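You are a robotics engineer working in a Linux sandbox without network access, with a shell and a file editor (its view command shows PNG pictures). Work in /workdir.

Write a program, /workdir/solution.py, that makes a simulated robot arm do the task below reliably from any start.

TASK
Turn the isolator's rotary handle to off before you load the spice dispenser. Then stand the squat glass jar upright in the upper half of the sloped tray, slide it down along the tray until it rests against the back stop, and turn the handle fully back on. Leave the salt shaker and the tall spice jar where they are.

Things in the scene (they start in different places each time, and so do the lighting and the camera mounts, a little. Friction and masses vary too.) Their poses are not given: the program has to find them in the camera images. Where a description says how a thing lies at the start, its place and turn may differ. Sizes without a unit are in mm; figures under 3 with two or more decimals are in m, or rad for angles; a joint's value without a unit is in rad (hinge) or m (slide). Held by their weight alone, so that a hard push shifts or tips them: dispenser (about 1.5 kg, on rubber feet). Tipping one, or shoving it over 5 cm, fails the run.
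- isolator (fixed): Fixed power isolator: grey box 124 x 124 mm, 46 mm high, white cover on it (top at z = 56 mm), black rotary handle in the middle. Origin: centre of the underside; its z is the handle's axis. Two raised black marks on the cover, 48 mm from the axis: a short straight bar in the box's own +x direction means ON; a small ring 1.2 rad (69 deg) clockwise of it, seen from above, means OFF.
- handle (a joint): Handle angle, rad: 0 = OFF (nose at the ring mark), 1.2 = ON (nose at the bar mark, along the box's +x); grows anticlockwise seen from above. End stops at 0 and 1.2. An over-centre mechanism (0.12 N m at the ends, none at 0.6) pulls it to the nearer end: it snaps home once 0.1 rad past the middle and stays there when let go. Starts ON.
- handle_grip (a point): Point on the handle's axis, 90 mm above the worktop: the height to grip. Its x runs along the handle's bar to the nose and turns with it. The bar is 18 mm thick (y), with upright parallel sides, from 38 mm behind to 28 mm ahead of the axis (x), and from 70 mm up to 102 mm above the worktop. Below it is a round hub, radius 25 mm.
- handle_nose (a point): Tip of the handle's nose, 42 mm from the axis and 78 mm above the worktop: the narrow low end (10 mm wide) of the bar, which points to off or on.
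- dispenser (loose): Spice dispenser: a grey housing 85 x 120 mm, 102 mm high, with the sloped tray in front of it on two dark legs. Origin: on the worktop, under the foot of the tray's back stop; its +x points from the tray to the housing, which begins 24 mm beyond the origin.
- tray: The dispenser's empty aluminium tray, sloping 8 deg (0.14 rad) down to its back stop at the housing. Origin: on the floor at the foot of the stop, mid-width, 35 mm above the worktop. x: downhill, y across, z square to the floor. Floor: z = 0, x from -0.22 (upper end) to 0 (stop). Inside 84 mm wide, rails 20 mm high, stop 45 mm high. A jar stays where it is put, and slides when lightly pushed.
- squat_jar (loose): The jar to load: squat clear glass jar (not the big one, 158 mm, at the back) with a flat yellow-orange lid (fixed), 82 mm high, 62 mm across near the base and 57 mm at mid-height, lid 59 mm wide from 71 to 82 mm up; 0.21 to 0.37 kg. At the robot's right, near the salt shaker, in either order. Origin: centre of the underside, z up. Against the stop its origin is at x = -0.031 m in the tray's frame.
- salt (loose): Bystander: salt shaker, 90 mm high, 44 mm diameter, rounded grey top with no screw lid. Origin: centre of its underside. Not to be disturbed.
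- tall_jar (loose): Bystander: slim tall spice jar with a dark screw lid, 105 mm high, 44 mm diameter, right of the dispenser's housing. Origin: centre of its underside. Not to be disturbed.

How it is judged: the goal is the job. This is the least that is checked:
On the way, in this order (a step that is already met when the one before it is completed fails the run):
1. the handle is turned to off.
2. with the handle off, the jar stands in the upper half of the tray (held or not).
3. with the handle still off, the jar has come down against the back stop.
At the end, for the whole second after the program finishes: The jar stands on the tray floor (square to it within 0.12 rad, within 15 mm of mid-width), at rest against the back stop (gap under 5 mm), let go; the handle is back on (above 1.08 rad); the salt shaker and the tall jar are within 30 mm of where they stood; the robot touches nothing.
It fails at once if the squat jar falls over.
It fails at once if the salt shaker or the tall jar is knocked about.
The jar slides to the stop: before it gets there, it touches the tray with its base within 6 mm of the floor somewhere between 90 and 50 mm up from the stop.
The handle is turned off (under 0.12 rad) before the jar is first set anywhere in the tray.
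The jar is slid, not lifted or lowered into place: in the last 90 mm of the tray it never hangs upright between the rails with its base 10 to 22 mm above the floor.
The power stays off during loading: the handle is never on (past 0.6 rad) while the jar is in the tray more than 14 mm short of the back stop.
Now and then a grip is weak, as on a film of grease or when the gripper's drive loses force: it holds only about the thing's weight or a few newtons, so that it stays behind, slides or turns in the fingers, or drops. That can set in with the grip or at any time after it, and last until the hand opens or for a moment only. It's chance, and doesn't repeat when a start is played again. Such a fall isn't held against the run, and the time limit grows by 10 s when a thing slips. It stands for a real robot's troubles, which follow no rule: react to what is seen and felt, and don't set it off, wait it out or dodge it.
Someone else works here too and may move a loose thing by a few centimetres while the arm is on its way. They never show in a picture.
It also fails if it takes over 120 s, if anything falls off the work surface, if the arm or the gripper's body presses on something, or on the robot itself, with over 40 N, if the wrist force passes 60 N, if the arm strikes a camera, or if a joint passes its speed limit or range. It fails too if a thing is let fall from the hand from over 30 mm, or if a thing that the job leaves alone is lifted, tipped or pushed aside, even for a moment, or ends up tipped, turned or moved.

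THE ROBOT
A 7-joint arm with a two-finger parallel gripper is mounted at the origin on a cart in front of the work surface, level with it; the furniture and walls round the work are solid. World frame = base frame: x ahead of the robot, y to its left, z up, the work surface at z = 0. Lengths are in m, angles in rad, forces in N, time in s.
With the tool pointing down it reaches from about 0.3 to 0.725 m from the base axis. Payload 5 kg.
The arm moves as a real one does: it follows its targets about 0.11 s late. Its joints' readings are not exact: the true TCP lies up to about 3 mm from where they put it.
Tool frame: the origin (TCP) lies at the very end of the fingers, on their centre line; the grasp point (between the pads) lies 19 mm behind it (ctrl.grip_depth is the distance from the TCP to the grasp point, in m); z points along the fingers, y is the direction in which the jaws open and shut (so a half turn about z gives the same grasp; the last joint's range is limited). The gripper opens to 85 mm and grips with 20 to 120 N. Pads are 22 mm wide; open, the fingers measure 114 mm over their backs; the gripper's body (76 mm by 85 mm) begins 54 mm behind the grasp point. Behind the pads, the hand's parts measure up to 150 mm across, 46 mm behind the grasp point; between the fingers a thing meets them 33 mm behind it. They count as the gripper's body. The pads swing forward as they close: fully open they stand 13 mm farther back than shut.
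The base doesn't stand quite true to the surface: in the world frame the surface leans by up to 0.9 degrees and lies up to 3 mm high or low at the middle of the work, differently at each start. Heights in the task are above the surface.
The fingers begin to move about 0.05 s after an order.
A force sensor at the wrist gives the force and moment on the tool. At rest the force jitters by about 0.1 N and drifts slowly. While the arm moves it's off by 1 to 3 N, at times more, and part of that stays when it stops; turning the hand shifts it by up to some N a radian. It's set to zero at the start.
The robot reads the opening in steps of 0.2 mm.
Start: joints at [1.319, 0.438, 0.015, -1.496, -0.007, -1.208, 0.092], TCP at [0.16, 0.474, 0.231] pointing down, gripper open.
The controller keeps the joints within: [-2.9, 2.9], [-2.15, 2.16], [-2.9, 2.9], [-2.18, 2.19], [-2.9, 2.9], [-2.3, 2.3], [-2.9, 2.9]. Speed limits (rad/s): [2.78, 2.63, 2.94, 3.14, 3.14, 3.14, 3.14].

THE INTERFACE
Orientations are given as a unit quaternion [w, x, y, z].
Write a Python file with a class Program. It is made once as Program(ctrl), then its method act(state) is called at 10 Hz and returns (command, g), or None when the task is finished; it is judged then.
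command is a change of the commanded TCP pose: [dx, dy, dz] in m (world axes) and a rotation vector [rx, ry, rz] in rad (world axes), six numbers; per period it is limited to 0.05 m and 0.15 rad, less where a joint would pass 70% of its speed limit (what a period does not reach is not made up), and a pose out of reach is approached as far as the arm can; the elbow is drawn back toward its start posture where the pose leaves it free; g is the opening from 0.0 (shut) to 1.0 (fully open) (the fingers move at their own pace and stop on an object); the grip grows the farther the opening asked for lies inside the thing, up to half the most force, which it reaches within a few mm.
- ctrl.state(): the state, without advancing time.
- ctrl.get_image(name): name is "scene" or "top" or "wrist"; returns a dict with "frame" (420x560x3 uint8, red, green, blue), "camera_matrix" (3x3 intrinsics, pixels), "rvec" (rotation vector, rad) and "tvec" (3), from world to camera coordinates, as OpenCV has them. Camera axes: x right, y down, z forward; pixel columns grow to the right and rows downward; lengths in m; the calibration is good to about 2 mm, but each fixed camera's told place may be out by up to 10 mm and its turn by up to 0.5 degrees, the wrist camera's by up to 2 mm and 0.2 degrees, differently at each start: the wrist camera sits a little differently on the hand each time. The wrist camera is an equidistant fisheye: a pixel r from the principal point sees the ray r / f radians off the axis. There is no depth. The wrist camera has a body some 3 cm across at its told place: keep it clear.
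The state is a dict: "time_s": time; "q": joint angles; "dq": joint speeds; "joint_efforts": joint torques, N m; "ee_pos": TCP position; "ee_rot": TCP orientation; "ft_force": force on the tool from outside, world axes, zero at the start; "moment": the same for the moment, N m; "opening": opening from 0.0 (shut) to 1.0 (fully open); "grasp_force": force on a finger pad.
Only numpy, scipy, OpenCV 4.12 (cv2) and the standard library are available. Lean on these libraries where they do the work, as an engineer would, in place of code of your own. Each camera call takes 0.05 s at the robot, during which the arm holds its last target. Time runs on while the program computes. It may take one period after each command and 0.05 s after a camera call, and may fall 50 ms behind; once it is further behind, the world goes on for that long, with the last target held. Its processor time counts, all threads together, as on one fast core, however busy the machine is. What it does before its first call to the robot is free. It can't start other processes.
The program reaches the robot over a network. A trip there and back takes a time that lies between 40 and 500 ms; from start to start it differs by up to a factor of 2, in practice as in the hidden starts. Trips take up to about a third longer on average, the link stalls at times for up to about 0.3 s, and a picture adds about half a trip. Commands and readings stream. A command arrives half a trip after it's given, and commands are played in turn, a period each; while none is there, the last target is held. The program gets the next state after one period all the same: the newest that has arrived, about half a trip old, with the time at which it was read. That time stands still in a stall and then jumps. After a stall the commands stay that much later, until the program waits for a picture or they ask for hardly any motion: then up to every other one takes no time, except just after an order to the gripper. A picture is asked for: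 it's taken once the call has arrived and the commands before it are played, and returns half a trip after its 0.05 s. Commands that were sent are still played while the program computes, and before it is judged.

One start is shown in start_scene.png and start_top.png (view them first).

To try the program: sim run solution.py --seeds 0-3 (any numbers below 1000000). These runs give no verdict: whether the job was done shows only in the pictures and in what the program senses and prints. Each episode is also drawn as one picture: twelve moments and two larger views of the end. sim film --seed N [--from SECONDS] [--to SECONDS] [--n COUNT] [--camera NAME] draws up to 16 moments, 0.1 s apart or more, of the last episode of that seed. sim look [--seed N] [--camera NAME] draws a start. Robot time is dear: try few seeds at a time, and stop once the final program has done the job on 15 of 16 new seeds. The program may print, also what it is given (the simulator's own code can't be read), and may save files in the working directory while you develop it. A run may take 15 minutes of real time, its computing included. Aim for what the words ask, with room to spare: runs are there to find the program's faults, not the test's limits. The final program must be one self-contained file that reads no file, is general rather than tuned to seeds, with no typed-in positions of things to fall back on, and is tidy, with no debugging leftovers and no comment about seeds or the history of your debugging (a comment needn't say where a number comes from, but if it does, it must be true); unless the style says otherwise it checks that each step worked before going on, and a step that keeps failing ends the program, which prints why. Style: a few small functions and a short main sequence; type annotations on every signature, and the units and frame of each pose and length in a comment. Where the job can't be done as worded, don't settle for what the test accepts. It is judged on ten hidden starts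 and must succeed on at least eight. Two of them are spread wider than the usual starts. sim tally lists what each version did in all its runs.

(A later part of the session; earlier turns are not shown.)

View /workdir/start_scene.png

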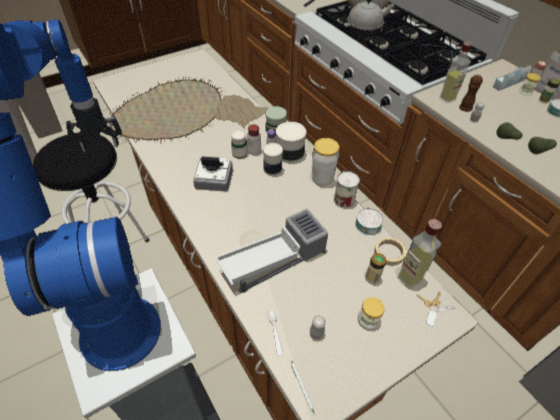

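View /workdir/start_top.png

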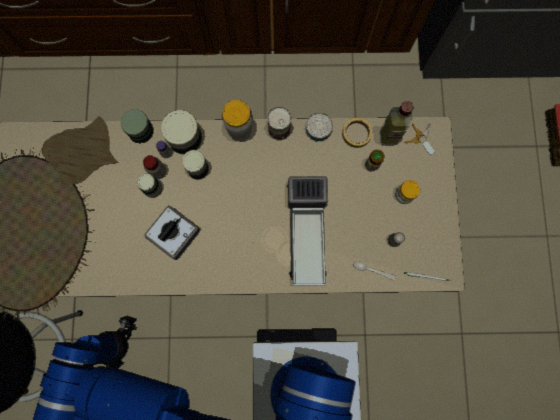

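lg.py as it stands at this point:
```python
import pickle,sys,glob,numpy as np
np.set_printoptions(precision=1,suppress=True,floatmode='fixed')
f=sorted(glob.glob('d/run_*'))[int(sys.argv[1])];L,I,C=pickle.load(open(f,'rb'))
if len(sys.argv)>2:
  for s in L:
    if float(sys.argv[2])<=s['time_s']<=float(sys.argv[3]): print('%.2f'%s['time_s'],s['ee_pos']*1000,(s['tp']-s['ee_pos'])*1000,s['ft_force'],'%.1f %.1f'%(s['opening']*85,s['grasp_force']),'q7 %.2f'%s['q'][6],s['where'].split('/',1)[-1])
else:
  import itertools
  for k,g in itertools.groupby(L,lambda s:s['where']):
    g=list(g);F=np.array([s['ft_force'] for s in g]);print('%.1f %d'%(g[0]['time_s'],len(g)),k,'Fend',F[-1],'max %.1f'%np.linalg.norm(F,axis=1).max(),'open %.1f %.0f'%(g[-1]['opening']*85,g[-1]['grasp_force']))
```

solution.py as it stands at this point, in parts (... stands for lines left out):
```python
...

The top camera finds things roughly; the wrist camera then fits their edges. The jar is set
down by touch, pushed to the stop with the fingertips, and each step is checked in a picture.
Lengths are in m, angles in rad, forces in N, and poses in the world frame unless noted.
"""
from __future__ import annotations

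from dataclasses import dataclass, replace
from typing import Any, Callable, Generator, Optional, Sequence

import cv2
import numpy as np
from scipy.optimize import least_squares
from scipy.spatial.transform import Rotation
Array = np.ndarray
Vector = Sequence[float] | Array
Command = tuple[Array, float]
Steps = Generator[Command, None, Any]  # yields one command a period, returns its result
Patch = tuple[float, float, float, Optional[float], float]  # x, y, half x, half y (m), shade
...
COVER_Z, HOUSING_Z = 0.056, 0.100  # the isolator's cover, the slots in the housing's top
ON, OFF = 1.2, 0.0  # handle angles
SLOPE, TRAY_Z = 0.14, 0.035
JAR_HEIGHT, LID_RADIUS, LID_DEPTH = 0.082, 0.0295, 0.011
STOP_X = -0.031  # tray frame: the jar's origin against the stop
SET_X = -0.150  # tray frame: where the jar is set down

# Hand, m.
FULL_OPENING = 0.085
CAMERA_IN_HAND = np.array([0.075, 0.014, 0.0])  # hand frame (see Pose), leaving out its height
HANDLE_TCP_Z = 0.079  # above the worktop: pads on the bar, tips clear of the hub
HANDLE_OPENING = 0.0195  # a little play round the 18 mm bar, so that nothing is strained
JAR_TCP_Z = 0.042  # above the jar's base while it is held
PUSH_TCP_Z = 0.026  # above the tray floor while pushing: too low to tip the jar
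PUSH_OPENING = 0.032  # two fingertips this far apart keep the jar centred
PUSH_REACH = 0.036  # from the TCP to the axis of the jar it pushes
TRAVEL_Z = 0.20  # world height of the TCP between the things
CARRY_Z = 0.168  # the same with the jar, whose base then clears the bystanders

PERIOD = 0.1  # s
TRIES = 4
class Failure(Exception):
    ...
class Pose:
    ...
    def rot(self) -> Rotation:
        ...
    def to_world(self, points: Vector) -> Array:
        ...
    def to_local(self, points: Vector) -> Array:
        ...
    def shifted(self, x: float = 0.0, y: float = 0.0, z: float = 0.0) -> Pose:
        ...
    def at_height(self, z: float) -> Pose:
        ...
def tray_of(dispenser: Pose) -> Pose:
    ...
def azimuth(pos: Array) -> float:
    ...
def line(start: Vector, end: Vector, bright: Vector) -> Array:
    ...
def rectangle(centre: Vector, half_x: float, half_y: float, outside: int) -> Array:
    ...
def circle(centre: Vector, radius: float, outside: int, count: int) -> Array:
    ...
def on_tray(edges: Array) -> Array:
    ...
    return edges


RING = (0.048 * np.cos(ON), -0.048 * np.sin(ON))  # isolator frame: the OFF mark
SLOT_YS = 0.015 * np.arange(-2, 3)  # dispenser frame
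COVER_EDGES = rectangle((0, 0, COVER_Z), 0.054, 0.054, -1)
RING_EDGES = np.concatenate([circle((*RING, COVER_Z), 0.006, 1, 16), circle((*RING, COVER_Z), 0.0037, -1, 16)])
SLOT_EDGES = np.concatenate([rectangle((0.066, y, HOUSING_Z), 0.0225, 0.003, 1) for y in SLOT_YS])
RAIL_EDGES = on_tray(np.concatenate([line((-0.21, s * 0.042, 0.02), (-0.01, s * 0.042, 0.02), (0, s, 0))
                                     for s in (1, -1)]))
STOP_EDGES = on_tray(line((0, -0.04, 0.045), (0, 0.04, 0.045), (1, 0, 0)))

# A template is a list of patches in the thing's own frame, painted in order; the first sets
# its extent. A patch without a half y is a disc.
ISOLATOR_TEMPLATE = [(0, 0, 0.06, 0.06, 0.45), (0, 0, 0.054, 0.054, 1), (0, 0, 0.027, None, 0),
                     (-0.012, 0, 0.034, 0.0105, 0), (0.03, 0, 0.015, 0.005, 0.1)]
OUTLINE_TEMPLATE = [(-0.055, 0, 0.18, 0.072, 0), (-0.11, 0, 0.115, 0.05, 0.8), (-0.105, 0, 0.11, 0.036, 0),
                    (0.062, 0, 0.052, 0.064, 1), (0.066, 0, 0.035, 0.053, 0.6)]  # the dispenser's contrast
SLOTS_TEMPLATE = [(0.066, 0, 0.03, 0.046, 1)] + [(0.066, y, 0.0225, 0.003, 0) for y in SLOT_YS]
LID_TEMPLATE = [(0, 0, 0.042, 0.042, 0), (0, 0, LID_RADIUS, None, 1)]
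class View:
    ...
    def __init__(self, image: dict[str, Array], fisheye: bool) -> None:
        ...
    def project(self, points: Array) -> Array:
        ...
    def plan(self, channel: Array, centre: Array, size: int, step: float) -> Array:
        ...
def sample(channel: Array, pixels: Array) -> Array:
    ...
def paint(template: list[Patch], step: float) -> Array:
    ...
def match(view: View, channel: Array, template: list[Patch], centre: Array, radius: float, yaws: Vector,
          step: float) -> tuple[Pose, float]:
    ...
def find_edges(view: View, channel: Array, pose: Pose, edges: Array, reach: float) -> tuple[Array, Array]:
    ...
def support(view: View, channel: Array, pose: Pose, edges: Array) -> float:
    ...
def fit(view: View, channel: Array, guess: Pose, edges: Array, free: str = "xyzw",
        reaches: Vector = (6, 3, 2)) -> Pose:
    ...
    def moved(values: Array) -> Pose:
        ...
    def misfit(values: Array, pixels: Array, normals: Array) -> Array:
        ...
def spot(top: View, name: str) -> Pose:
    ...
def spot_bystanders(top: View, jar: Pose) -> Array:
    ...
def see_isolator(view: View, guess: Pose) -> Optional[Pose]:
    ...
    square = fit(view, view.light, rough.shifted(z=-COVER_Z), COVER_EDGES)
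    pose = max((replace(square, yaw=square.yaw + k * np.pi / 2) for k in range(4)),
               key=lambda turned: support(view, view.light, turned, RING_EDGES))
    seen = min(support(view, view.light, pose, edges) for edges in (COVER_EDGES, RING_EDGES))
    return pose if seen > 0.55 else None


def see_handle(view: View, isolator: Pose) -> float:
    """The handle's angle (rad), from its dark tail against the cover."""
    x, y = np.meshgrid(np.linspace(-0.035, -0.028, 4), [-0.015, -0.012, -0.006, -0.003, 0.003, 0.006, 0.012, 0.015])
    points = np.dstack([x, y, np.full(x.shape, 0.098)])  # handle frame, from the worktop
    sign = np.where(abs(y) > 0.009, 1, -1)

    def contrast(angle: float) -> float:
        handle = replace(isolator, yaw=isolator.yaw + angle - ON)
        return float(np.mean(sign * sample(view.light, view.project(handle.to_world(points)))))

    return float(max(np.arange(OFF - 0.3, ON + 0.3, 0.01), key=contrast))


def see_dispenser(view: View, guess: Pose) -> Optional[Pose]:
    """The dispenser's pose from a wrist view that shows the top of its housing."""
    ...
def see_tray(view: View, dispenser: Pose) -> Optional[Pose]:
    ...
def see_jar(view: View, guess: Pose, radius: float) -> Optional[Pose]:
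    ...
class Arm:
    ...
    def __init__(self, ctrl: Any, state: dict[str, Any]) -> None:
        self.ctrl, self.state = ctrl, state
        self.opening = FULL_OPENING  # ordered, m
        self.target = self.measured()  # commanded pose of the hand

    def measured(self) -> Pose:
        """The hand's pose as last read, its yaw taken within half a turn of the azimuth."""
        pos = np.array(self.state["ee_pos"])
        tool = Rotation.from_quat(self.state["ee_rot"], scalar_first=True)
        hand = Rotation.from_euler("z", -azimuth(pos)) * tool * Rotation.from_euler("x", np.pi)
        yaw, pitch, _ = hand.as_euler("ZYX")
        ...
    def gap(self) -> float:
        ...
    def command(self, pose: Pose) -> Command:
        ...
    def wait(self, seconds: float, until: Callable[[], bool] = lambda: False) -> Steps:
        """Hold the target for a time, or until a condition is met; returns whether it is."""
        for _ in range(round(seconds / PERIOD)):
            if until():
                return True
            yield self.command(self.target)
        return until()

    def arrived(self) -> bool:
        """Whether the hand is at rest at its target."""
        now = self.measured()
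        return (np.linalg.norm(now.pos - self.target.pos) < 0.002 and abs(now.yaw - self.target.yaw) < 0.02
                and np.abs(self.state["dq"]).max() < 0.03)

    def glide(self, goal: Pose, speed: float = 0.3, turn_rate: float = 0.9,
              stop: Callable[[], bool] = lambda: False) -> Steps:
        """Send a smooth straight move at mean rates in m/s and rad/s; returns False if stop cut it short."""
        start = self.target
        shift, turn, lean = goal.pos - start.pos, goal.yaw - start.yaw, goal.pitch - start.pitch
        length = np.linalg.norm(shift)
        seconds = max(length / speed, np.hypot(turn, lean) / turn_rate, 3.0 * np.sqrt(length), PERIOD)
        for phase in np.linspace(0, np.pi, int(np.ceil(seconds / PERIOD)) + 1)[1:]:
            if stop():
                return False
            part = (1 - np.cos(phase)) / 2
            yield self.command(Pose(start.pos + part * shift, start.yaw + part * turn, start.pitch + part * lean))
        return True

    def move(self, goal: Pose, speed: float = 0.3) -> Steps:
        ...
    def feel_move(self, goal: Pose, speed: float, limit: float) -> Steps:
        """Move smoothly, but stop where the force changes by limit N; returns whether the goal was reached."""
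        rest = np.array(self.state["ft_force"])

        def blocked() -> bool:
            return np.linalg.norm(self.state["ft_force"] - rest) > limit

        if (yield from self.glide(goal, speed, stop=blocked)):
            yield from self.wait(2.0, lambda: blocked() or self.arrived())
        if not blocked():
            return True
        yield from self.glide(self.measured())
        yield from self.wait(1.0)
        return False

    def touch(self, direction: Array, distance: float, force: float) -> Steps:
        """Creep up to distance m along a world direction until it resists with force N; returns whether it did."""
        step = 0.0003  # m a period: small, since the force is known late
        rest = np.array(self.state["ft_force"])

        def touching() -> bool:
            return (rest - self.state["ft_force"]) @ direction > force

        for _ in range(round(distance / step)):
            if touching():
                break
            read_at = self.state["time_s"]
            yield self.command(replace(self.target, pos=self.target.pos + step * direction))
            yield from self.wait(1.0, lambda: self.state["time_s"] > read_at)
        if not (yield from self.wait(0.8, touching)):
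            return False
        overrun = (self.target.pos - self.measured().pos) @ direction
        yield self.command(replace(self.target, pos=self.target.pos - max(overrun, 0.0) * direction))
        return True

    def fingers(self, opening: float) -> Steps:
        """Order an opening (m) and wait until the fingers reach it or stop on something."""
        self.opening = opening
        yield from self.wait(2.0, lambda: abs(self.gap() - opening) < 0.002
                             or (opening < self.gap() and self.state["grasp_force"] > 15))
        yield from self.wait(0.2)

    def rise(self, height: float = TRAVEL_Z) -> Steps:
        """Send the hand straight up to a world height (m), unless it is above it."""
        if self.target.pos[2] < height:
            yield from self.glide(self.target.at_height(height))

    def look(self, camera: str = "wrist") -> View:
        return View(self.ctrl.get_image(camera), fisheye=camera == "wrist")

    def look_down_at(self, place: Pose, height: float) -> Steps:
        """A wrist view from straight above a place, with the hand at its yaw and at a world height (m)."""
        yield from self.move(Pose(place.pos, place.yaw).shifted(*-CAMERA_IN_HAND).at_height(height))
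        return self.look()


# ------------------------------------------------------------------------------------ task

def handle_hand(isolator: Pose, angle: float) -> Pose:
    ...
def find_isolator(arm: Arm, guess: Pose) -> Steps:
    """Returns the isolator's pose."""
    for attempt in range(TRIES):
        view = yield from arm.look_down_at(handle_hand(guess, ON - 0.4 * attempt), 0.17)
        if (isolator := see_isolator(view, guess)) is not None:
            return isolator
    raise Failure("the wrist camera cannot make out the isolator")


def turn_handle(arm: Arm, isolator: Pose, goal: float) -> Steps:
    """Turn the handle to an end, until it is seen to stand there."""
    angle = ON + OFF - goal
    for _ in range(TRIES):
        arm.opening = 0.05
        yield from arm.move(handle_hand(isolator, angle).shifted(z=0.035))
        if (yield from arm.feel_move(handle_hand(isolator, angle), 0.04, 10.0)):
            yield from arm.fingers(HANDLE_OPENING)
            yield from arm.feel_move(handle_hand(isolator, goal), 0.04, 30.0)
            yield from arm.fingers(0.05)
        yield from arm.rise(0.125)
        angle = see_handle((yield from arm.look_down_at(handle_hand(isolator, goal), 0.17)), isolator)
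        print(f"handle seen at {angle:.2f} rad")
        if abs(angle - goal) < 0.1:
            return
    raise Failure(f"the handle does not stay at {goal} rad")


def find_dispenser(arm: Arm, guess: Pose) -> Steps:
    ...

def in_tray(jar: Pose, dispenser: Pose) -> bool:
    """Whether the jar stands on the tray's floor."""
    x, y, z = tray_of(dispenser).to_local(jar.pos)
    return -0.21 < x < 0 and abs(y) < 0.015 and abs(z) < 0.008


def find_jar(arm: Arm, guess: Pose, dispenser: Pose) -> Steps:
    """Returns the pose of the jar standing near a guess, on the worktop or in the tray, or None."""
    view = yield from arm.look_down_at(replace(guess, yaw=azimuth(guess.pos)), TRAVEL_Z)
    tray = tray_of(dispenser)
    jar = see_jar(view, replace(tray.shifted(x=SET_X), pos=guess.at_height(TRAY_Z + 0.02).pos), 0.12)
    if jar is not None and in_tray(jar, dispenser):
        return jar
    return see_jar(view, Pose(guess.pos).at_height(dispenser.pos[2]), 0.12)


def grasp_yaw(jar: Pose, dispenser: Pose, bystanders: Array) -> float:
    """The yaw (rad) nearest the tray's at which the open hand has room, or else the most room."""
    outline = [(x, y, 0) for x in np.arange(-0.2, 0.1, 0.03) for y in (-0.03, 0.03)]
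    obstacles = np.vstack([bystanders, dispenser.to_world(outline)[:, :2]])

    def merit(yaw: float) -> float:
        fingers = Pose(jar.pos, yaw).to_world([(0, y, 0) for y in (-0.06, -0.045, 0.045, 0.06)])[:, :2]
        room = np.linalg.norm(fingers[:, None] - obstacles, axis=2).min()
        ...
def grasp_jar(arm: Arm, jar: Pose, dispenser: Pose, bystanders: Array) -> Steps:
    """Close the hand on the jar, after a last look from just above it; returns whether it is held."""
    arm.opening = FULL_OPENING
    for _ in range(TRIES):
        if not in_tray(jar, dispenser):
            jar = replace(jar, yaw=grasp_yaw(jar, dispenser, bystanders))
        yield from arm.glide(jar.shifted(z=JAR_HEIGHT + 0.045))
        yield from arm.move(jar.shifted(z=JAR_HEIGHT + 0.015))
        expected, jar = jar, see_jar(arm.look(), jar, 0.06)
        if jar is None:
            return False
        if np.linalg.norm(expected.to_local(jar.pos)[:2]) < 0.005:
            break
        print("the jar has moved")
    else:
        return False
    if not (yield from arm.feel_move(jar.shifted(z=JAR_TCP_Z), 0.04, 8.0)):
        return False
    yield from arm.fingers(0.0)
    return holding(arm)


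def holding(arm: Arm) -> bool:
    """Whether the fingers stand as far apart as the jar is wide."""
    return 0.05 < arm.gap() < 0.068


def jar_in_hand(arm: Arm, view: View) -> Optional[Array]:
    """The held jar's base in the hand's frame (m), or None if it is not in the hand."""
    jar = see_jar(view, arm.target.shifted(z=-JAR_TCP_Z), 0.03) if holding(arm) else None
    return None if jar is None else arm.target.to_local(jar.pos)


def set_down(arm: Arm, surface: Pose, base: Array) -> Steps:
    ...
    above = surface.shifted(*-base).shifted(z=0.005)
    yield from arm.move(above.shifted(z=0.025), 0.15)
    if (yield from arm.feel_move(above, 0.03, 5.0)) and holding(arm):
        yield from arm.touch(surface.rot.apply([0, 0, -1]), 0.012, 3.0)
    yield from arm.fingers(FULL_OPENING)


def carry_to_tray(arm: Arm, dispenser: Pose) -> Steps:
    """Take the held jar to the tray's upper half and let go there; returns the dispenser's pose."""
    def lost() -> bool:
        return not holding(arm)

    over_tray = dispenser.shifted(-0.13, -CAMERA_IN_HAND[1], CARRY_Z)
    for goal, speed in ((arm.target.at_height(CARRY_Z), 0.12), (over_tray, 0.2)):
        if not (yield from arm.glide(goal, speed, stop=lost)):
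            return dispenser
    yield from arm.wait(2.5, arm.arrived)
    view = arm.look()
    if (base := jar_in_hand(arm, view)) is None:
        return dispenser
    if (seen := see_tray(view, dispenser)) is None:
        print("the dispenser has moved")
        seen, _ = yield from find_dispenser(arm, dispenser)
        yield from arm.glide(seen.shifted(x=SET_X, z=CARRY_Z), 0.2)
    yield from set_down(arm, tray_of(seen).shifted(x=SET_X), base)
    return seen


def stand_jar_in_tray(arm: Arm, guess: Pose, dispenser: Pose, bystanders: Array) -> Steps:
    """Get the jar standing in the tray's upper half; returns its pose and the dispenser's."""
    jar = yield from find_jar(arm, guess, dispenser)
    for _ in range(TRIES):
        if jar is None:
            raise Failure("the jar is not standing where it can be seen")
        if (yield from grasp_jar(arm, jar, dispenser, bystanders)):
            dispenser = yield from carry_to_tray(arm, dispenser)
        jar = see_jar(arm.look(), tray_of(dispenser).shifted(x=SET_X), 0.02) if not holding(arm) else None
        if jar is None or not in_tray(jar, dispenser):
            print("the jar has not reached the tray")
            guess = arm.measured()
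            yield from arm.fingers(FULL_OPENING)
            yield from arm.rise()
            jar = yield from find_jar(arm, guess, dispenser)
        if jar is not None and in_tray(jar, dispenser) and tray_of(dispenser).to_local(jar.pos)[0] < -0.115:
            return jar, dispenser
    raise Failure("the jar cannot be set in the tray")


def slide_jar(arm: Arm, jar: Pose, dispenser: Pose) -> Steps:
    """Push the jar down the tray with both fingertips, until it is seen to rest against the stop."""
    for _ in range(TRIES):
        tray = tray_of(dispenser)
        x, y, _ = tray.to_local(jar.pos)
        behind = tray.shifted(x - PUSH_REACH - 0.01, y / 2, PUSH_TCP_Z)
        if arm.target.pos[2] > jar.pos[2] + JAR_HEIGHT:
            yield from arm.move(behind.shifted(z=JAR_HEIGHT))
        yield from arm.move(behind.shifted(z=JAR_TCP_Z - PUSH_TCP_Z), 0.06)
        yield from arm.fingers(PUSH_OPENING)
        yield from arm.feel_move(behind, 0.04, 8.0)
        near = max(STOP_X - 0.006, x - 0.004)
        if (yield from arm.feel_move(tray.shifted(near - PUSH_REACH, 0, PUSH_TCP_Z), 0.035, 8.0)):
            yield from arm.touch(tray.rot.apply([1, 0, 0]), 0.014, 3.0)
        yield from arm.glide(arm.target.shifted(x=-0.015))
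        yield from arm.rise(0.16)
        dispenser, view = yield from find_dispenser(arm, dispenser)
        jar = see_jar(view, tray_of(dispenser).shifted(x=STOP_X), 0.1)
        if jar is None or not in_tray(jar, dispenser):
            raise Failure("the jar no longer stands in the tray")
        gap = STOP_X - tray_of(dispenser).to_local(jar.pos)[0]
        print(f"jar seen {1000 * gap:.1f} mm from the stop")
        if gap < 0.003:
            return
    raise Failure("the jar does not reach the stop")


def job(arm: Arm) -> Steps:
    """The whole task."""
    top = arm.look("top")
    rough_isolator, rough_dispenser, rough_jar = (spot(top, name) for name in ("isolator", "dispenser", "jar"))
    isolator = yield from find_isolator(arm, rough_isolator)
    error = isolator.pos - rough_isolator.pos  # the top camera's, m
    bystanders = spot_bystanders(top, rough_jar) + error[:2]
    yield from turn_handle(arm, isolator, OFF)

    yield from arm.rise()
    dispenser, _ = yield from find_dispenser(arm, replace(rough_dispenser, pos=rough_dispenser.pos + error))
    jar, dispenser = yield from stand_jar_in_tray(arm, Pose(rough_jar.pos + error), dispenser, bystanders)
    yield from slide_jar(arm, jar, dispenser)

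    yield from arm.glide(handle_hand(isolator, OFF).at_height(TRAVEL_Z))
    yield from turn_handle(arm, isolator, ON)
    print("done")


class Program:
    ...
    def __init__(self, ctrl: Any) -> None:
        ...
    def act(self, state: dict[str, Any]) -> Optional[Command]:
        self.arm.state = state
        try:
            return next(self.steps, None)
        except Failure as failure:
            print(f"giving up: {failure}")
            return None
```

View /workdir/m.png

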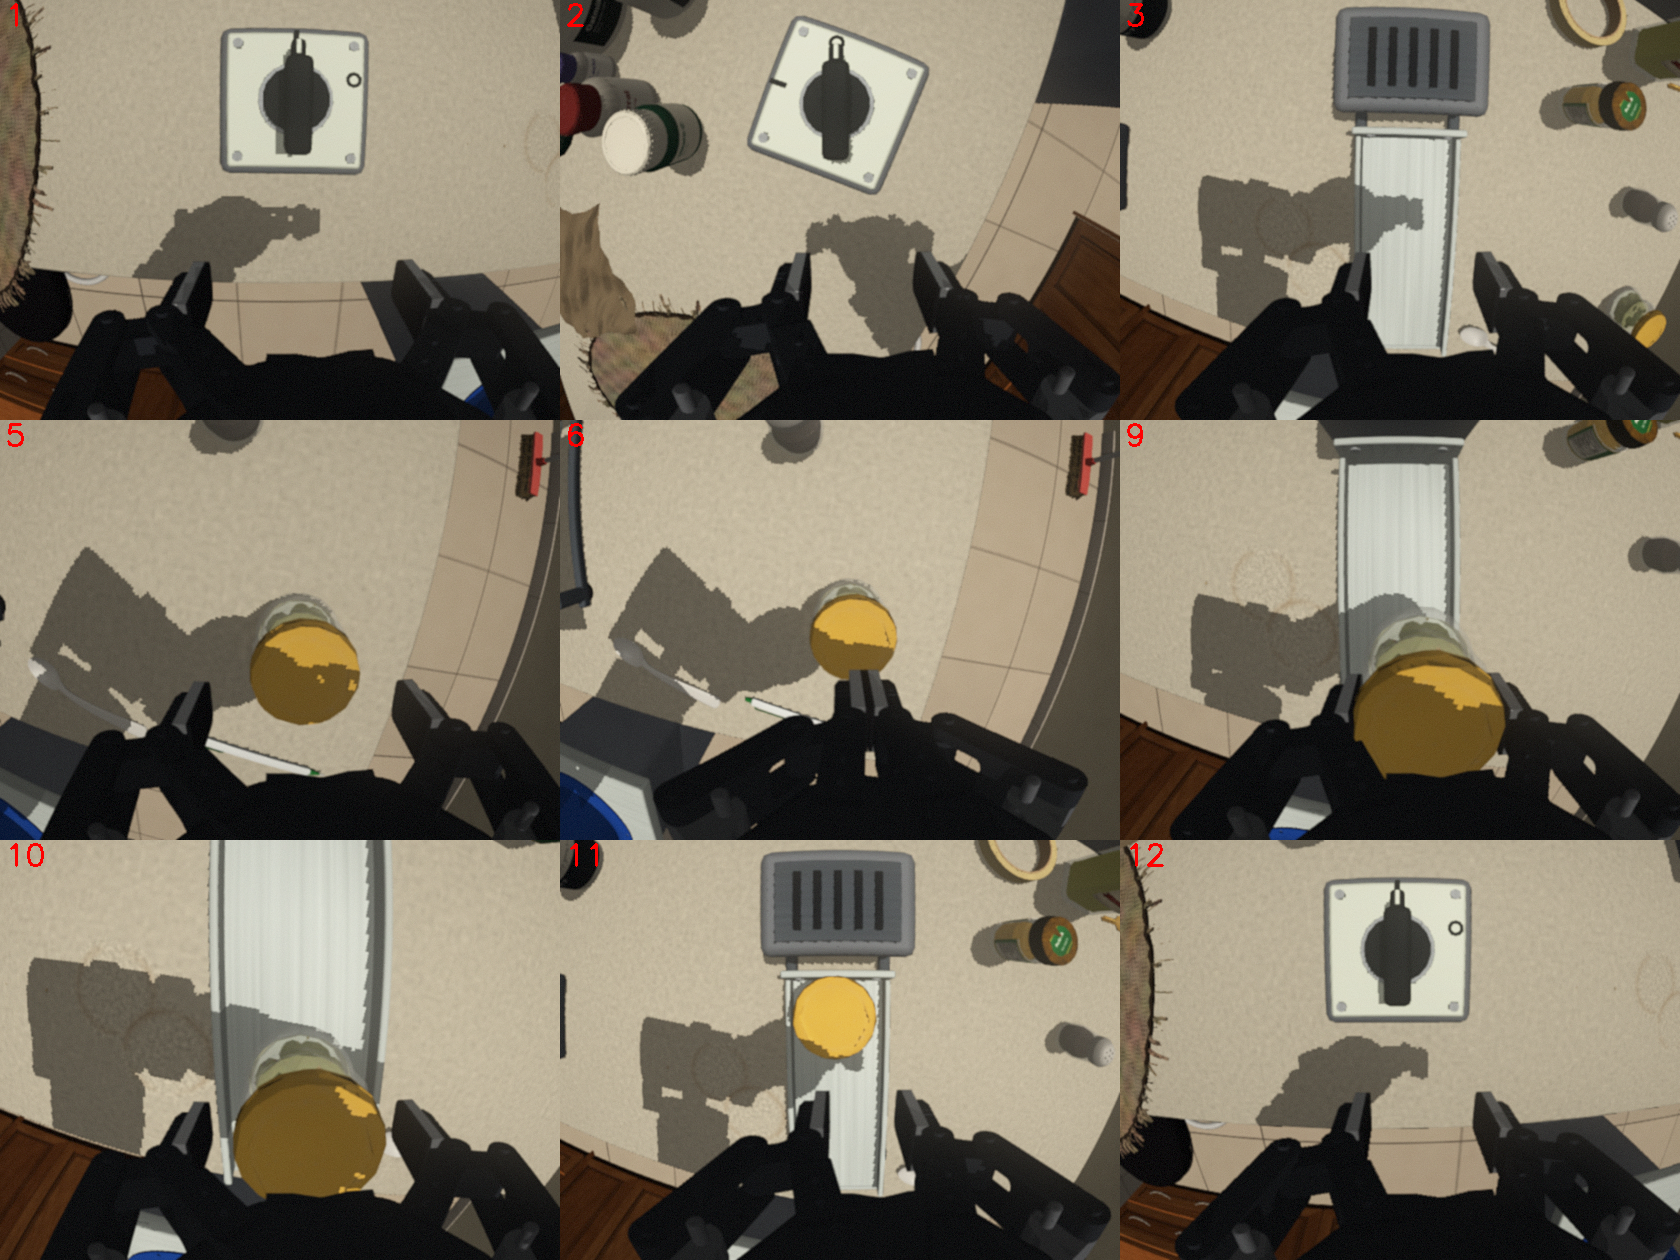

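```bash
cd /workdir; cat > ed.py <<'E'
import re
s=open('solution.py').read()
def rep(a,b):
    global s
    assert s.count(a)==1,(s.count(a),a);s=s.replace(a,b)
def fn(name,new,indent=''):
    global s
    m=re.search(r'^%sdef %s\(.*?(?=^\n?^(?:%s)?(?:def |class |# ---|@)|\Z)'%(indent,name,indent),s,re.S|re.M);assert m,name
    old=m.group(0);tail=old[len(old.rstrip('\n')):]
    s=s[:m.start()]+new.strip('\n')+tail+s[m.end():]
def save(): open('solution.py','w').write(s);open('dev.py','w').write(s+open('wrap.txt').read())
E
cat > e1.py <<'E'
from ed import *
rep("HANDLE_OPENING = 0.0195 ","HANDLE_OPENING = 0.0215 ")
rep("PUSH_TCP_Z = 0.026","JAR_OPENING = 0.056  # ordered while it is held: firm, yet it gives before the wrist is overloaded\nPUSH_TCP_Z = 0.026")
rep("from dataclasses","from collections import deque\nfrom dataclasses")
rep("SLOT_EDGES = np","""HANDLE_EDGES = np.concatenate(  # handle frame, from the worktop: hub, tail and nose
    [circle((0, 0, 0.07), 0.025, 1, 36)]
    + [line((-0.036, s * 0.009, 0.098), (-0.024, s * 0.009, 0.098), (0, s, 0)) for s in (1, -1)]
    + [line((0.028, s * 0.005, 0.078), (0.04, s * 0.005, 0.078), (0, s, 0)) for s in (1, -1)])
SLOT_EDGES = np""")
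fn('see_handle','''
def see_handle(view: View, isolator: Pose) -> float:
    """The handle's angle (rad): found by its dark tail against the cover, then refined on its outline."""
    x, y = np.meshgrid(np.linspace(-0.035, -0.028, 4), [-0.013, -0.011, -0.007, -0.004, 0.004, 0.007, 0.011, 0.013])
    tail = np.dstack([x, y, np.full(x.shape, 0.098)])  # handle frame, from the worktop
    sign = np.where(abs(y) > 0.009, 1, -1)
    handle = max((replace(isolator, yaw=isolator.yaw + angle - ON) for angle in np.arange(OFF - 0.3, ON + 0.3, 0.02)),
                 key=lambda pose: np.mean(sign * sample(view.light, view.project(pose.to_world(tail)))))
    return fit(view, view.light, handle, HANDLE_EDGES, "xyw", (4, 2)).yaw - isolator.yaw + ON
''')
rep('''        self.target = self.measured()  # commanded pose of the hand
''','''        self.target = self.measured()  # commanded pose of the hand
        self.trail = deque([self.target.pos], maxlen=3)  # the last TCP positions read

    def update(self, state: dict[str, Any]) -> None:
        if state["time_s"] > self.state["time_s"]:
            self.trail.append(np.array(state["ee_pos"]))
        self.state = state
''')
rep("self.arm.state = state","self.arm.update(state)")
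fn('arrived','''
    def arrived(self) -> bool:
        """Whether the hand has stayed at its target for the last few readings."""
        return (np.linalg.norm(np.array(self.trail) - self.target.pos, axis=1).max() < 0.0025
                and abs(self.measured().yaw - self.target.yaw) < 0.03)
''','    ')
fn('move','''
    def move(self, goal: Pose, speed: float = 0.3, stop: Callable[[], bool] = lambda: False) -> Steps:
        """Move through free space and settle, making up once for any shortfall; returns False if stop cut it short."""
        for _ in range(2):
            if not (yield from self.glide(goal, speed, stop)):
                return False
            if (yield from self.wait(3.0, lambda: stop() or self.arrived())):
                break
            self.target = self.measured()
        return not stop()
''','    ')
rep('''speed: float = 0.3, turn_rate: float = 0.9,
              stop''','speed: float = 0.3, stop')
rep("at mean rates in m/s and rad/s;","at a mean speed of at most speed m/s;")
rep("np.hypot(turn, lean) / turn_rate","np.hypot(turn, lean) / TURN_RATE")
rep("TRIES = 4","TURN_RATE = 0.9  # rad/s, mean\nTRIES = 4")
rep("self.glide(goal, speed, stop=blocked)","self.glide(goal, speed, blocked)")
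rep("step = 0.0003 ","step = 0.0002 ")
fn('fingers','''
    def fingers(self, opening: float) -> Steps:
        """Order an opening (m) and wait until the fingers are there."""
        self.opening = opening
        yield from self.wait(2.0, lambda: abs(self.gap() - opening) < 0.002)
        yield from self.wait(0.1)

    def squeeze(self, opening: float) -> Steps:
        """Close the last 5 mm to an opening (m) slowly, rising by as much as the pads swing forward and more."""
        yield from self.fingers(opening + 0.005)
        for self.opening in np.linspace(opening + 0.004, opening, 5):
            yield self.command(self.target.shifted(z=0.0006))
        yield from self.wait(1.2, self.gripping)
        yield from self.wait(0.2)

    def gripping(self) -> bool:
        """Whether the pads press firmly on something."""
        return self.state["grasp_force"] > 12.0
''','    ')
rep("ON - 0.4 * attempt), 0.17)","ON - 0.4 * attempt), 0.18)")
rep("handle_hand(isolator, goal), 0.17)","handle_hand(isolator, goal), 0.18)")
rep("abs(angle - goal) < 0.1:","abs(angle - goal) < 0.09:")
fn('find_jar','''
def find_jar(arm: Arm, guess: Pose, dispenser: Pose) -> Steps:
    """Returns the pose of the jar standing near a guess, in the tray or on the worktop."""
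    tray = tray_of(dispenser)
    for height, radius in ((TRAVEL_Z, 0.1), (0.3, 0.2)):
        view = yield from arm.look_down_at(replace(guess, yaw=azimuth(guess.pos)), height)
        jar = see_jar(view, replace(tray, pos=guess.at_height(tray.shifted(x=SET_X).pos[2]).pos), radius)
        if jar is None or not in_tray(jar, dispenser):
            jar = see_jar(view, Pose(guess.pos).at_height(dispenser.pos[2]), radius)
        if jar is not None:
            return jar
    raise Failure("the jar is not to be seen standing upright")
''')
rep('''    yield from arm.fingers(0.0)
    return holding(arm)
''','''    yield from arm.squeeze(JAR_OPENING)
    return arm.gripping()
''')
rep("returns whether it is held.","returns whether the grip is firm.")
fn('holding','''
def holding(arm: Arm) -> bool:
    """Whether the jar is between the pads, however weakly held."""
    return arm.state["grasp_force"] > 1.0 or arm.gap() > JAR_OPENING + 0.001
''')
fn('jar_in_hand','''
def jar_in_hand(arm: Arm, view: View) -> Array:
    """The held jar's base in the hand's frame (m): as seen, since it may have slid, or else as gripped."""
    gripped = arm.target.shifted(z=-JAR_TCP_Z)
    return arm.target.to_local((see_jar(view, gripped, 0.03) or gripped).pos)
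''')
fn('set_down','''
def set_down(arm: Arm, surface: Pose) -> Steps:
    """Lower the held jar onto a surface: by eye to just above it, then by touch."""
    above = surface.shifted(*-jar_in_hand(arm, arm.look())).shifted(z=0.004)
    if (yield from arm.feel_move(above, 0.04, 5.0)) and holding(arm):
        yield from arm.touch(surface.rot.apply([0, 0, -1]), 0.012, 3.0)
''')
fn('carry_to_tray','''
def carry_to_tray(arm: Arm, dispenser: Pose) -> Steps:
    """Stand the held jar in the tray's upper half, or stop where it is lost; returns the dispenser's pose."""
    def lost() -> bool:
        return not holding(arm)

    over_tray = dispenser.shifted(-0.13, -CAMERA_IN_HAND[1], CARRY_Z)
    if not ((yield from arm.glide(arm.target.at_height(CARRY_Z), 0.12, lost))
            and (yield from arm.move(over_tray, 0.2, lost))):
        return dispenser
    view = arm.look()
    base = jar_in_hand(arm, view)
    if (seen := see_tray(view, dispenser)) is None:
        print("the dispenser has moved")
        seen, _ = yield from find_dispenser(arm, dispenser)
        yield from arm.glide(seen.shifted(x=SET_X, z=CARRY_Z), 0.2)
    place = tray_of(seen).shifted(x=SET_X)
    if (yield from arm.move(place.shifted(*-base).shifted(z=0.028), 0.15, lost)):
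        yield from set_down(arm, place)
    return seen
''')
fn('stand_jar_in_tray','''
def stand_jar_in_tray(arm: Arm, guess: Pose, dispenser: Pose, bystanders: Array) -> Steps:
    """Get the jar standing, let go, in the tray's upper half; returns its pose and the dispenser's."""
    def placed(jar: Optional[Pose]) -> bool:
        return jar is not None and in_tray(jar, dispenser) and tray_of(dispenser).to_local(jar.pos)[0] < -0.115

    jar = yield from find_jar(arm, guess, dispenser)
    for _ in range(TRIES):
        if (yield from grasp_jar(arm, jar, dispenser, bystanders)):
            dispenser = yield from carry_to_tray(arm, dispenser)
        guess = arm.measured()
        yield from arm.fingers(FULL_OPENING)
        jar = see_jar(arm.look(), tray_of(dispenser).shifted(x=SET_X), 0.02)
        if not placed(jar):
            print("the jar is not in place: looking for it")
            yield from arm.rise()
            jar = yield from find_jar(arm, guess, dispenser)
        if placed(jar):
            return jar, dispenser
    raise Failure("the jar cannot be set in the tray")
''')
rep("near = max(STOP_X - 0.006, x - 0.004)","near = max(STOP_X - 0.005, x - 0.004)")
rep("tray.rot.apply([1, 0, 0]), 0.014, 3.0)","tray.rot.apply([1, 0, 0]), 0.012, 3.0)")
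save()
E
python3 e1.py && time sim run dev.py --seeds 2-4; python3 lg.py -1
```

```text
seed 2: ran (64.13 s, 1.81 s of it while the program computed)
  peaks (forces smoothed over 0.04 s; joint_speed as a share of its limit): {'wrist_N': 54.25, 'joint_speed': 0.46}; upsets: ['squat_jar was moved 19 mm at 20.9 s']
  printed:
      0.0 spot #0 (array([0.4273, 0.2666, 0.    ]), -0.1) cpu 2.99
      0.0 spot #0 (array([ 0.6263, -0.0164,  0.    ]), -0.2) cpu 1.63
      0.0 spot #0 (array([ 0.587, -0.264,  0.   ]), 0.0) cpu 0.07
      4.6 see_isolator #1 (array([0.4168, 0.263 , 0.0004]), -0.114) cpu 0.22
      4.6 spot_bystanders #1 [[0.7996, -0.3706], [0.4686, -0.2917], [0.7214, -0.2526], [0.791, -0.051], [0.8776, -0.0003]] cpu 0.02
    /workdir/d/run_1799220595.pkl
    handle seen at -0.01 rad
      17.4 see_dispenser #3 (array([ 0.6196, -0.0183,  0.001 ]), -0.21) cpu 0.06
      19.8 see_jar #4 (array([ 0.568 , -0.2661, -0.0047]), -0.21) cpu 0.04
      19.8 see_jar #4 (array([ 0.5787, -0.2684, -0.0067]), 0.0) cpu 0.03
      19.8 grasp_yaw #4 -0.23422752339103015 cpu 0.00
      22.4 see_jar #5 (array([ 0.5951, -0.2774, -0.0057]), -0.234) cpu 0.03
    the jar has moved
      22.4 grasp_yaw #5 -0.23628313814927016 cpu 0.00
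      24.4 see_jar #6 (array([ 0.5948, -0.2773, -0.0049]), -0.236) cpu 0.03
      31.2 see_jar #7 (array([ 0.4899, -0.0043,  0.1289]), -0.21) cpu 0.04
      31.2 jar_in_hand #7 [0.0002, 0.0006, -0.0401] cpu 0.04
      31.2 see_tray #7 (array([ 0.619, -0.018,  0.001]), -0.208) cpu 0.01
      32.8 see_jar #8 (array([0.4775, 0.0121, 0.083 ]), -0.208) cpu 0.04
      32.8 jar_in_hand #8 [0.0005, 0.0009, -0.0417] cpu 0.04
      38.6 see_jar #9 (array([0.4749, 0.0122, 0.0537]), -0.208) cpu 0.04
      51.9 see_dispenser #10 (array([ 0.6196, -0.0182,  0.0012]), -0.21) cpu 0.05
      51.9 see_jar #10 (array([ 0.5891, -0.0106,  0.0357]), -0.21) cpu 0.03
    jar seen 0.1 mm from the stop
    handle seen at 1.19 rad
    done
seed 3: ran (70.34 s, 2.89 s of it while the program computed)
  peaks (forces smoothed over 0.04 s; joint_speed as a share of its limit): {'wrist_N': 17.24, 'joint_speed': 0.55}; upsets: ['squat_jar was moved 25 mm at 21.0 s']
  printed:
      0.0 spot #0 (array([0.405, 0.33 , 0.   ]), -0.4) cpu 2.64
      0.0 spot #0 (array([0.5338, 0.0047, 0.    ]), 0.05) cpu 1.80
      0.0 spot #0 (array([ 0.473, -0.279,  0.   ]), 0.0) cpu 0.07
      5.6 see_isolator #1 (array([ 0.4058,  0.3379, -0.0029]), -0.348) cpu 0.22
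      5.6 spot_bystanders #1 [[0.7679, -0.3672], [0.4704, -0.3606], [0.7688, -0.2955], [0.7441, -0.2132], [0.1804, -0.041]] cpu 0.03
    /workdir/d/run_1799220594.pkl
    handle seen at 0.01 rad
      19.5 see_dispenser #3 (array([0.5353, 0.0116, 0.0012]), 0.035) cpu 0.07
      22.8 see_jar #4 (array([ 0.4504, -0.2516, -0.0053]), 0.035) cpu 0.03
      22.8 see_jar #4 (array([ 0.4614, -0.2511, -0.0069]), 0.0) cpu 0.03
      22.8 grasp_yaw #4 -0.9984297010923592 cpu 0.00
      25.5 see_jar #5 (array([ 0.4608, -0.2514, -0.0057]), -0.998) cpu 0.03
      33.1 see_jar #6 (array([ 0.407 , -0.0075,  0.1249]), 0.035) cpu 0.05
      33.1 jar_in_hand #6 [0.0011, -0.0006, -0.0443] cpu 0.05
      33.1 see_tray #6 (array([0.5348, 0.0113, 0.0012]), 0.036) cpu 0.02
      35.0 see_jar #7 (array([0.3912, 0.0071, 0.0876]), 0.036) cpu 0.05
      35.0 jar_in_hand #7 [0.0017, 0.0004, -0.0414] cpu 0.05
      43.3 see_jar #8 (array([0.389 , 0.0067, 0.0505]), 0.036) cpu 0.03
      56.9 see_dispenser #9 (array([0.5351, 0.0115, 0.001 ]), 0.035) cpu 0.07
      56.9 see_jar #9 (array([0.5035, 0.0118, 0.033 ]), 0.035) cpu 0.03
    jar seen -0.1 mm from the stop
    handle seen at 1.19 rad
    done
seed 4: ran (53.03 s, 2.38 s of it while the program computed)
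  peaks (forces smoothed over 0.04 s; joint_speed as a share of its limit): {'wrist_N': 19.56, 'joint_speed': 0.51}
  printed:
      0.0 spot #0 (array([0.4994, 0.2389, 0.    ]), -0.2) cpu 2.08
      0.0 spot #0 (array([0.5975, 0.0078, 0.    ]), -0.2) cpu 1.43
      0.0 spot #0 (array([ 0.452, -0.192,  0.   ]), 0.0) cpu 0.07
      5.5 see_isolator #1 (array([0.5091, 0.2357, 0.0008]), -0.239) cpu 0.22
      5.5 spot_bystanders #1 [[0.5957, -0.3211], [0.7353, -0.2159]] cpu 0.02
    /workdir/d/run_1799220594.pkl
    handle seen at 0.01 rad
      20.2 see_dispenser #3 (array([0.6125, 0.0057, 0.0038]), -0.209) cpu 0.06
      23.0 see_jar #4 (array([ 0.4555, -0.1943,  0.0009]), -0.209) cpu 0.04
      23.0 see_jar #4 (array([ 0.4662, -0.1966, -0.0015]), 0.0) cpu 0.03
      23.0 grasp_yaw #4 -0.19908431979579938 cpu 0.00
      25.8 see_jar #5 (array([ 0.4653, -0.197 ,  0.0017]), -0.199) cpu 0.03
      33.5 see_jar #6 (array([0.4808, 0.0175, 0.1231]), -0.209) cpu 0.06
      33.5 jar_in_hand #6 [-0.0013, -0.0017, -0.0486] cpu 0.06
      33.5 see_tray #6 (array([0.6118, 0.006 , 0.0038]), -0.211) cpu 0.02
      35.5 see_jar #7 (array([0.47  , 0.0363, 0.0863]), -0.211) cpu 0.06
      35.5 jar_in_hand #7 [-0.0015, -0.0017, -0.0498] cpu 0.06
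      45.0 see_jar #8 None cpu 0.06
    the jar is not in place: looking for it
      48.6 see_jar #9 None cpu 0.06
      48.6 see_jar #9 None cpu 0.06
      50.9 see_jar #10 None cpu 0.45
      50.9 see_jar #10 None cpu 0.05
    giving up: the jar is not to be seen standing upright
seed 2 drawn, picture: /workdir/pics/film_6_2.png
seed 3 drawn, picture: /workdir/pics/film_6_3.png
seed 4 drawn, picture: /workdir/pics/film_6_4.png
3 run
0.0 17 find_isolator/look_down_at/move/glide Fend [ 0.2 -0.1 -0.3] max 1.7 open 85.0 0
3.7 9 find_isolator/look_down_at/move/wait Fend [-0.6 -0.2  0.2] max 1.9 open 85.0 0
4.6 10 turn_handle/move/glide Fend [-0.7 -0.3 -0.3] max 2.1 open 50.0 0
6.1 4 turn_handle/move/wait Fend [-0.6 -0.4 -0.1] max 1.3 open 50.0 0
6.5 9 turn_handle/feel_move/glide Fend [-0.9 -0.8  0.6] max 1.3 open 50.0 0
7.3 4 turn_handle/feel_move/wait Fend [-0.6 -0.5  0.0] max 1.3 open 50.0 0
7.8 6 turn_handle/fingers/wait Fend [-0.7 -0.4  0.1] max 1.0 open 21.6 0
8.4 14 turn_handle/feel_move/glide Fend [-7.9 -1.7  3.9] max 16.3 open 21.6 3
9.8 6 turn_handle/feel_move/wait Fend [-1.0 -0.1  0.0] max 1.9 open 21.4 0
10.4 6 turn_handle/fingers/wait Fend [-1.4 -0.1  0.3] max 1.5 open 49.8 0
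11.0 7 turn_handle/rise/glide Fend [-1.0  0.1 -0.2] max 1.5 open 50.0 0
11.6 10 turn_handle/look_down_at/move/glide Fend [-0.9  0.3 -0.3] max 1.8 open 50.0 0
12.7 11 turn_handle/look_down_at/move/wait Fend [-1.1  0.2 -0.0] max 1.8 open 50.0 0
13.8 5 rise/glide Fend [-1.2  0.2 -0.6] max 1.4 open 50.0 0
14.6 20 find_dispenser/look_down_at/move/glide Fend [-0.6 -1.8 -0.1] max 2.4 open 50.0 0
16.6 7 find_dispenser/look_down_at/move/wait Fend [-1.0 -0.7  0.0] max 1.7 open 50.0 0
17.4 15 stand_jar_in_tray/find_jar/look_down_at/move/glide Fend [-1.0 -0.6  0.4] max 1.2 open 50.0 0
19.3 5 stand_jar_in_tray/find_jar/look_down_at/move/wait Fend [-1.0 -0.4  0.0] max 1.7 open 50.0 0
19.8 11 stand_jar_in_tray/grasp_jar/glide Fend [-1.2 -0.5 -0.7] max 1.5 open 85.0 0
21.2 6 stand_jar_in_tray/grasp_jar/move/glide Fend [-0.7 -0.8  1.0] max 1.5 open 85.0 0
21.9 5 stand_jar_in_tray/grasp_jar/move/wait Fend [-0.9 -0.7  0.2] max 1.3 open 85.0 0
22.4 6 stand_jar_in_tray/grasp_jar/glide Fend [-0.9 -0.7 -0.2] max 1.2 open 85.0 0
23.3 6 stand_jar_in_tray/grasp_jar/move/glide Fend [-0.8 -0.3  1.3] max 1.6 open 85.0 0
23.9 5 stand_jar_in_tray/grasp_jar/move/wait Fend [-0.8 -0.5 -0.0] max 1.4 open 85.0 0
24.4 14 stand_jar_in_tray/grasp_jar/feel_move/glide Fend [-0.6 -0.6 -0.3] max 1.4 open 85.0 0
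26.1 5 stand_jar_in_tray/grasp_jar/feel_move/wait Fend [-0.9 -0.4 -0.3] max 1.2 open 85.0 0
26.6 6 stand_jar_in_tray/grasp_jar/squeeze/fingers/wait Fend [-0.6  0.1  2.0] max 2.1 open 61.0 1
27.2 5 stand_jar_in_tray/grasp_jar/squeeze Fend [-4.6  3.7 31.3] max 31.8 open 59.6 28
27.7 2 stand_jar_in_tray/grasp_jar/squeeze/wait Fend [-9.9  6.9 52.8] max 54.1 open 58.8 53
27.9 11 stand_jar_in_tray/carry_to_tray/glide Fend [-1.0  0.2 -3.7] max 54.5 open 58.2 65
29.0 17 stand_jar_in_tray/carry_to_tray/move/glide Fend [-1.2 -0.1 -3.1] max 5.1 open 58.2 65
30.6 5 stand_jar_in_tray/carry_to_tray/move/wait Fend [-0.4 -0.7 -3.3] max 3.7 open 58.2 65
31.2 7 stand_jar_in_tray/carry_to_tray/move/glide Fend [-0.3  0.1 -2.6] max 3.7 open 58.2 65
32.4 4 stand_jar_in_tray/carry_to_tray/move/wait Fend [-0.8 -0.3 -3.8] max 3.9 open 58.2 65
32.8 6 stand_jar_in_tray/carry_to_tray/set_down/feel_move/glide Fend [-0.5 -0.2 -2.8] max 3.6 open 58.2 65
33.8 5 stand_jar_in_tray/carry_to_tray/set_down/feel_move/wait Fend [-0.6 -0.3 -3.3] max 4.2 open 58.2 65
34.3 35 stand_jar_in_tray/carry_to_tray/set_down/touch Fend [-0.7 -0.4 -3.0] max 3.7 open 58.2 65
37.6 1 stand_jar_in_tray/carry_to_tray/set_down/touch/wait Fend [-0.7 -0.4 -3.0] max 3.1 open 58.2 65
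37.9 1 stand_jar_in_tray/carry_to_tray/set_down/touch Fend [-0.9 -0.4  7.1] max 7.1 open 58.2 66
38.0 6 stand_jar_in_tray/fingers/wait Fend [-0.8 -0.4  0.1] max 13.0 open 85.0 0
38.6 8 slide_jar/move/glide Fend [-0.3 -0.6  0.4] max 0.9 open 85.0 0
39.7 4 slide_jar/move/wait Fend [-1.1 -0.4  0.3] max 1.2 open 85.0 0
40.1 8 slide_jar/fingers/wait Fend [-0.7 -0.4 -0.1] max 0.9 open 32.0 0
40.9 5 slide_jar/feel_move/glide Fend [-0.7 -0.3  0.2] max 0.9 open 32.0 0
41.4 5 slide_jar/feel_move/wait Fend [-0.8 -0.4  0.1] max 1.5 open 32.0 0
41.9 35 slide_jar/feel_move/glide Fend [-1.2 -0.1 -0.1] max 1.6 open 32.0 0
45.4 4 slide_jar/feel_move/wait Fend [-0.9 -0.4 -0.1] max 1.2 open 32.0 0
45.8 36 slide_jar/touch Fend [-4.4 -0.5  1.6] max 4.7 open 32.0 2
49.4 4 slide_jar/glide Fend [-6.8 -0.6  3.6] max 7.7 open 32.0 3
49.9 9 slide_jar/rise/glide Fend [-0.5 -1.0  0.2] max 1.7 open 32.0 0
50.8 7 slide_jar/find_dispenser/look_down_at/move/glide Fend [-0.5  0.6 -0.5] max 2.5 open 32.0 0
51.4 5 slide_jar/find_dispenser/look_down_at/move/wait Fend [-0.9 -0.2 -0.3] max 1.6 open 32.0 0
51.9 18 glide Fend [-1.9 -0.2 -0.3] max 2.4 open 32.0 0
54.0 9 turn_handle/move/glide Fend [-1.3  0.4  0.3] max 1.7 open 50.0 0
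55.0 5 turn_handle/move/wait Fend [-1.2  0.3  0.2] max 1.6 open 50.0 0
55.5 9 turn_handle/feel_move/glide Fend [-1.7  0.1 -0.1] max 1.7 open 50.0 0
56.4 5 turn_handle/feel_move/wait Fend [-1.3  0.2 -0.0] max 1.7 open 50.0 0
56.9 7 turn_handle/fingers/wait Fend [-1.2  0.2  0.2] max 1.2 open 21.6 0
57.6 14 turn_handle/feel_move/glide Fend [-1.6 -4.0 -1.5] max 4.6 open 21.6 3
59.0 3 turn_handle/feel_move/wait Fend [-0.9 -0.2 -0.1] max 5.5 open 21.4 0
59.3 7 turn_handle/fingers/wait Fend [-0.7 -0.3  0.2] max 3.0 open 50.0 0
60.0 7 turn_handle/rise/glide Fend [-0.3 -0.4 -0.9] max 1.0 open 50.0 0
60.7 10 turn_handle/look_down_at/move/glide Fend [-0.5 -0.4 -0.0] max 1.8 open 50.0 0
61.7 6 turn_handle/look_down_at/move/wait Fend [-0.6 -0.3 -0.2] max 1.4 open 50.0 0
62.3 1  Fend [-0.6 -0.3 -0.2] max 0.7 open 50.0 0

real	1m58.113s
user	0m0.029s
sys	0m0.012s
```

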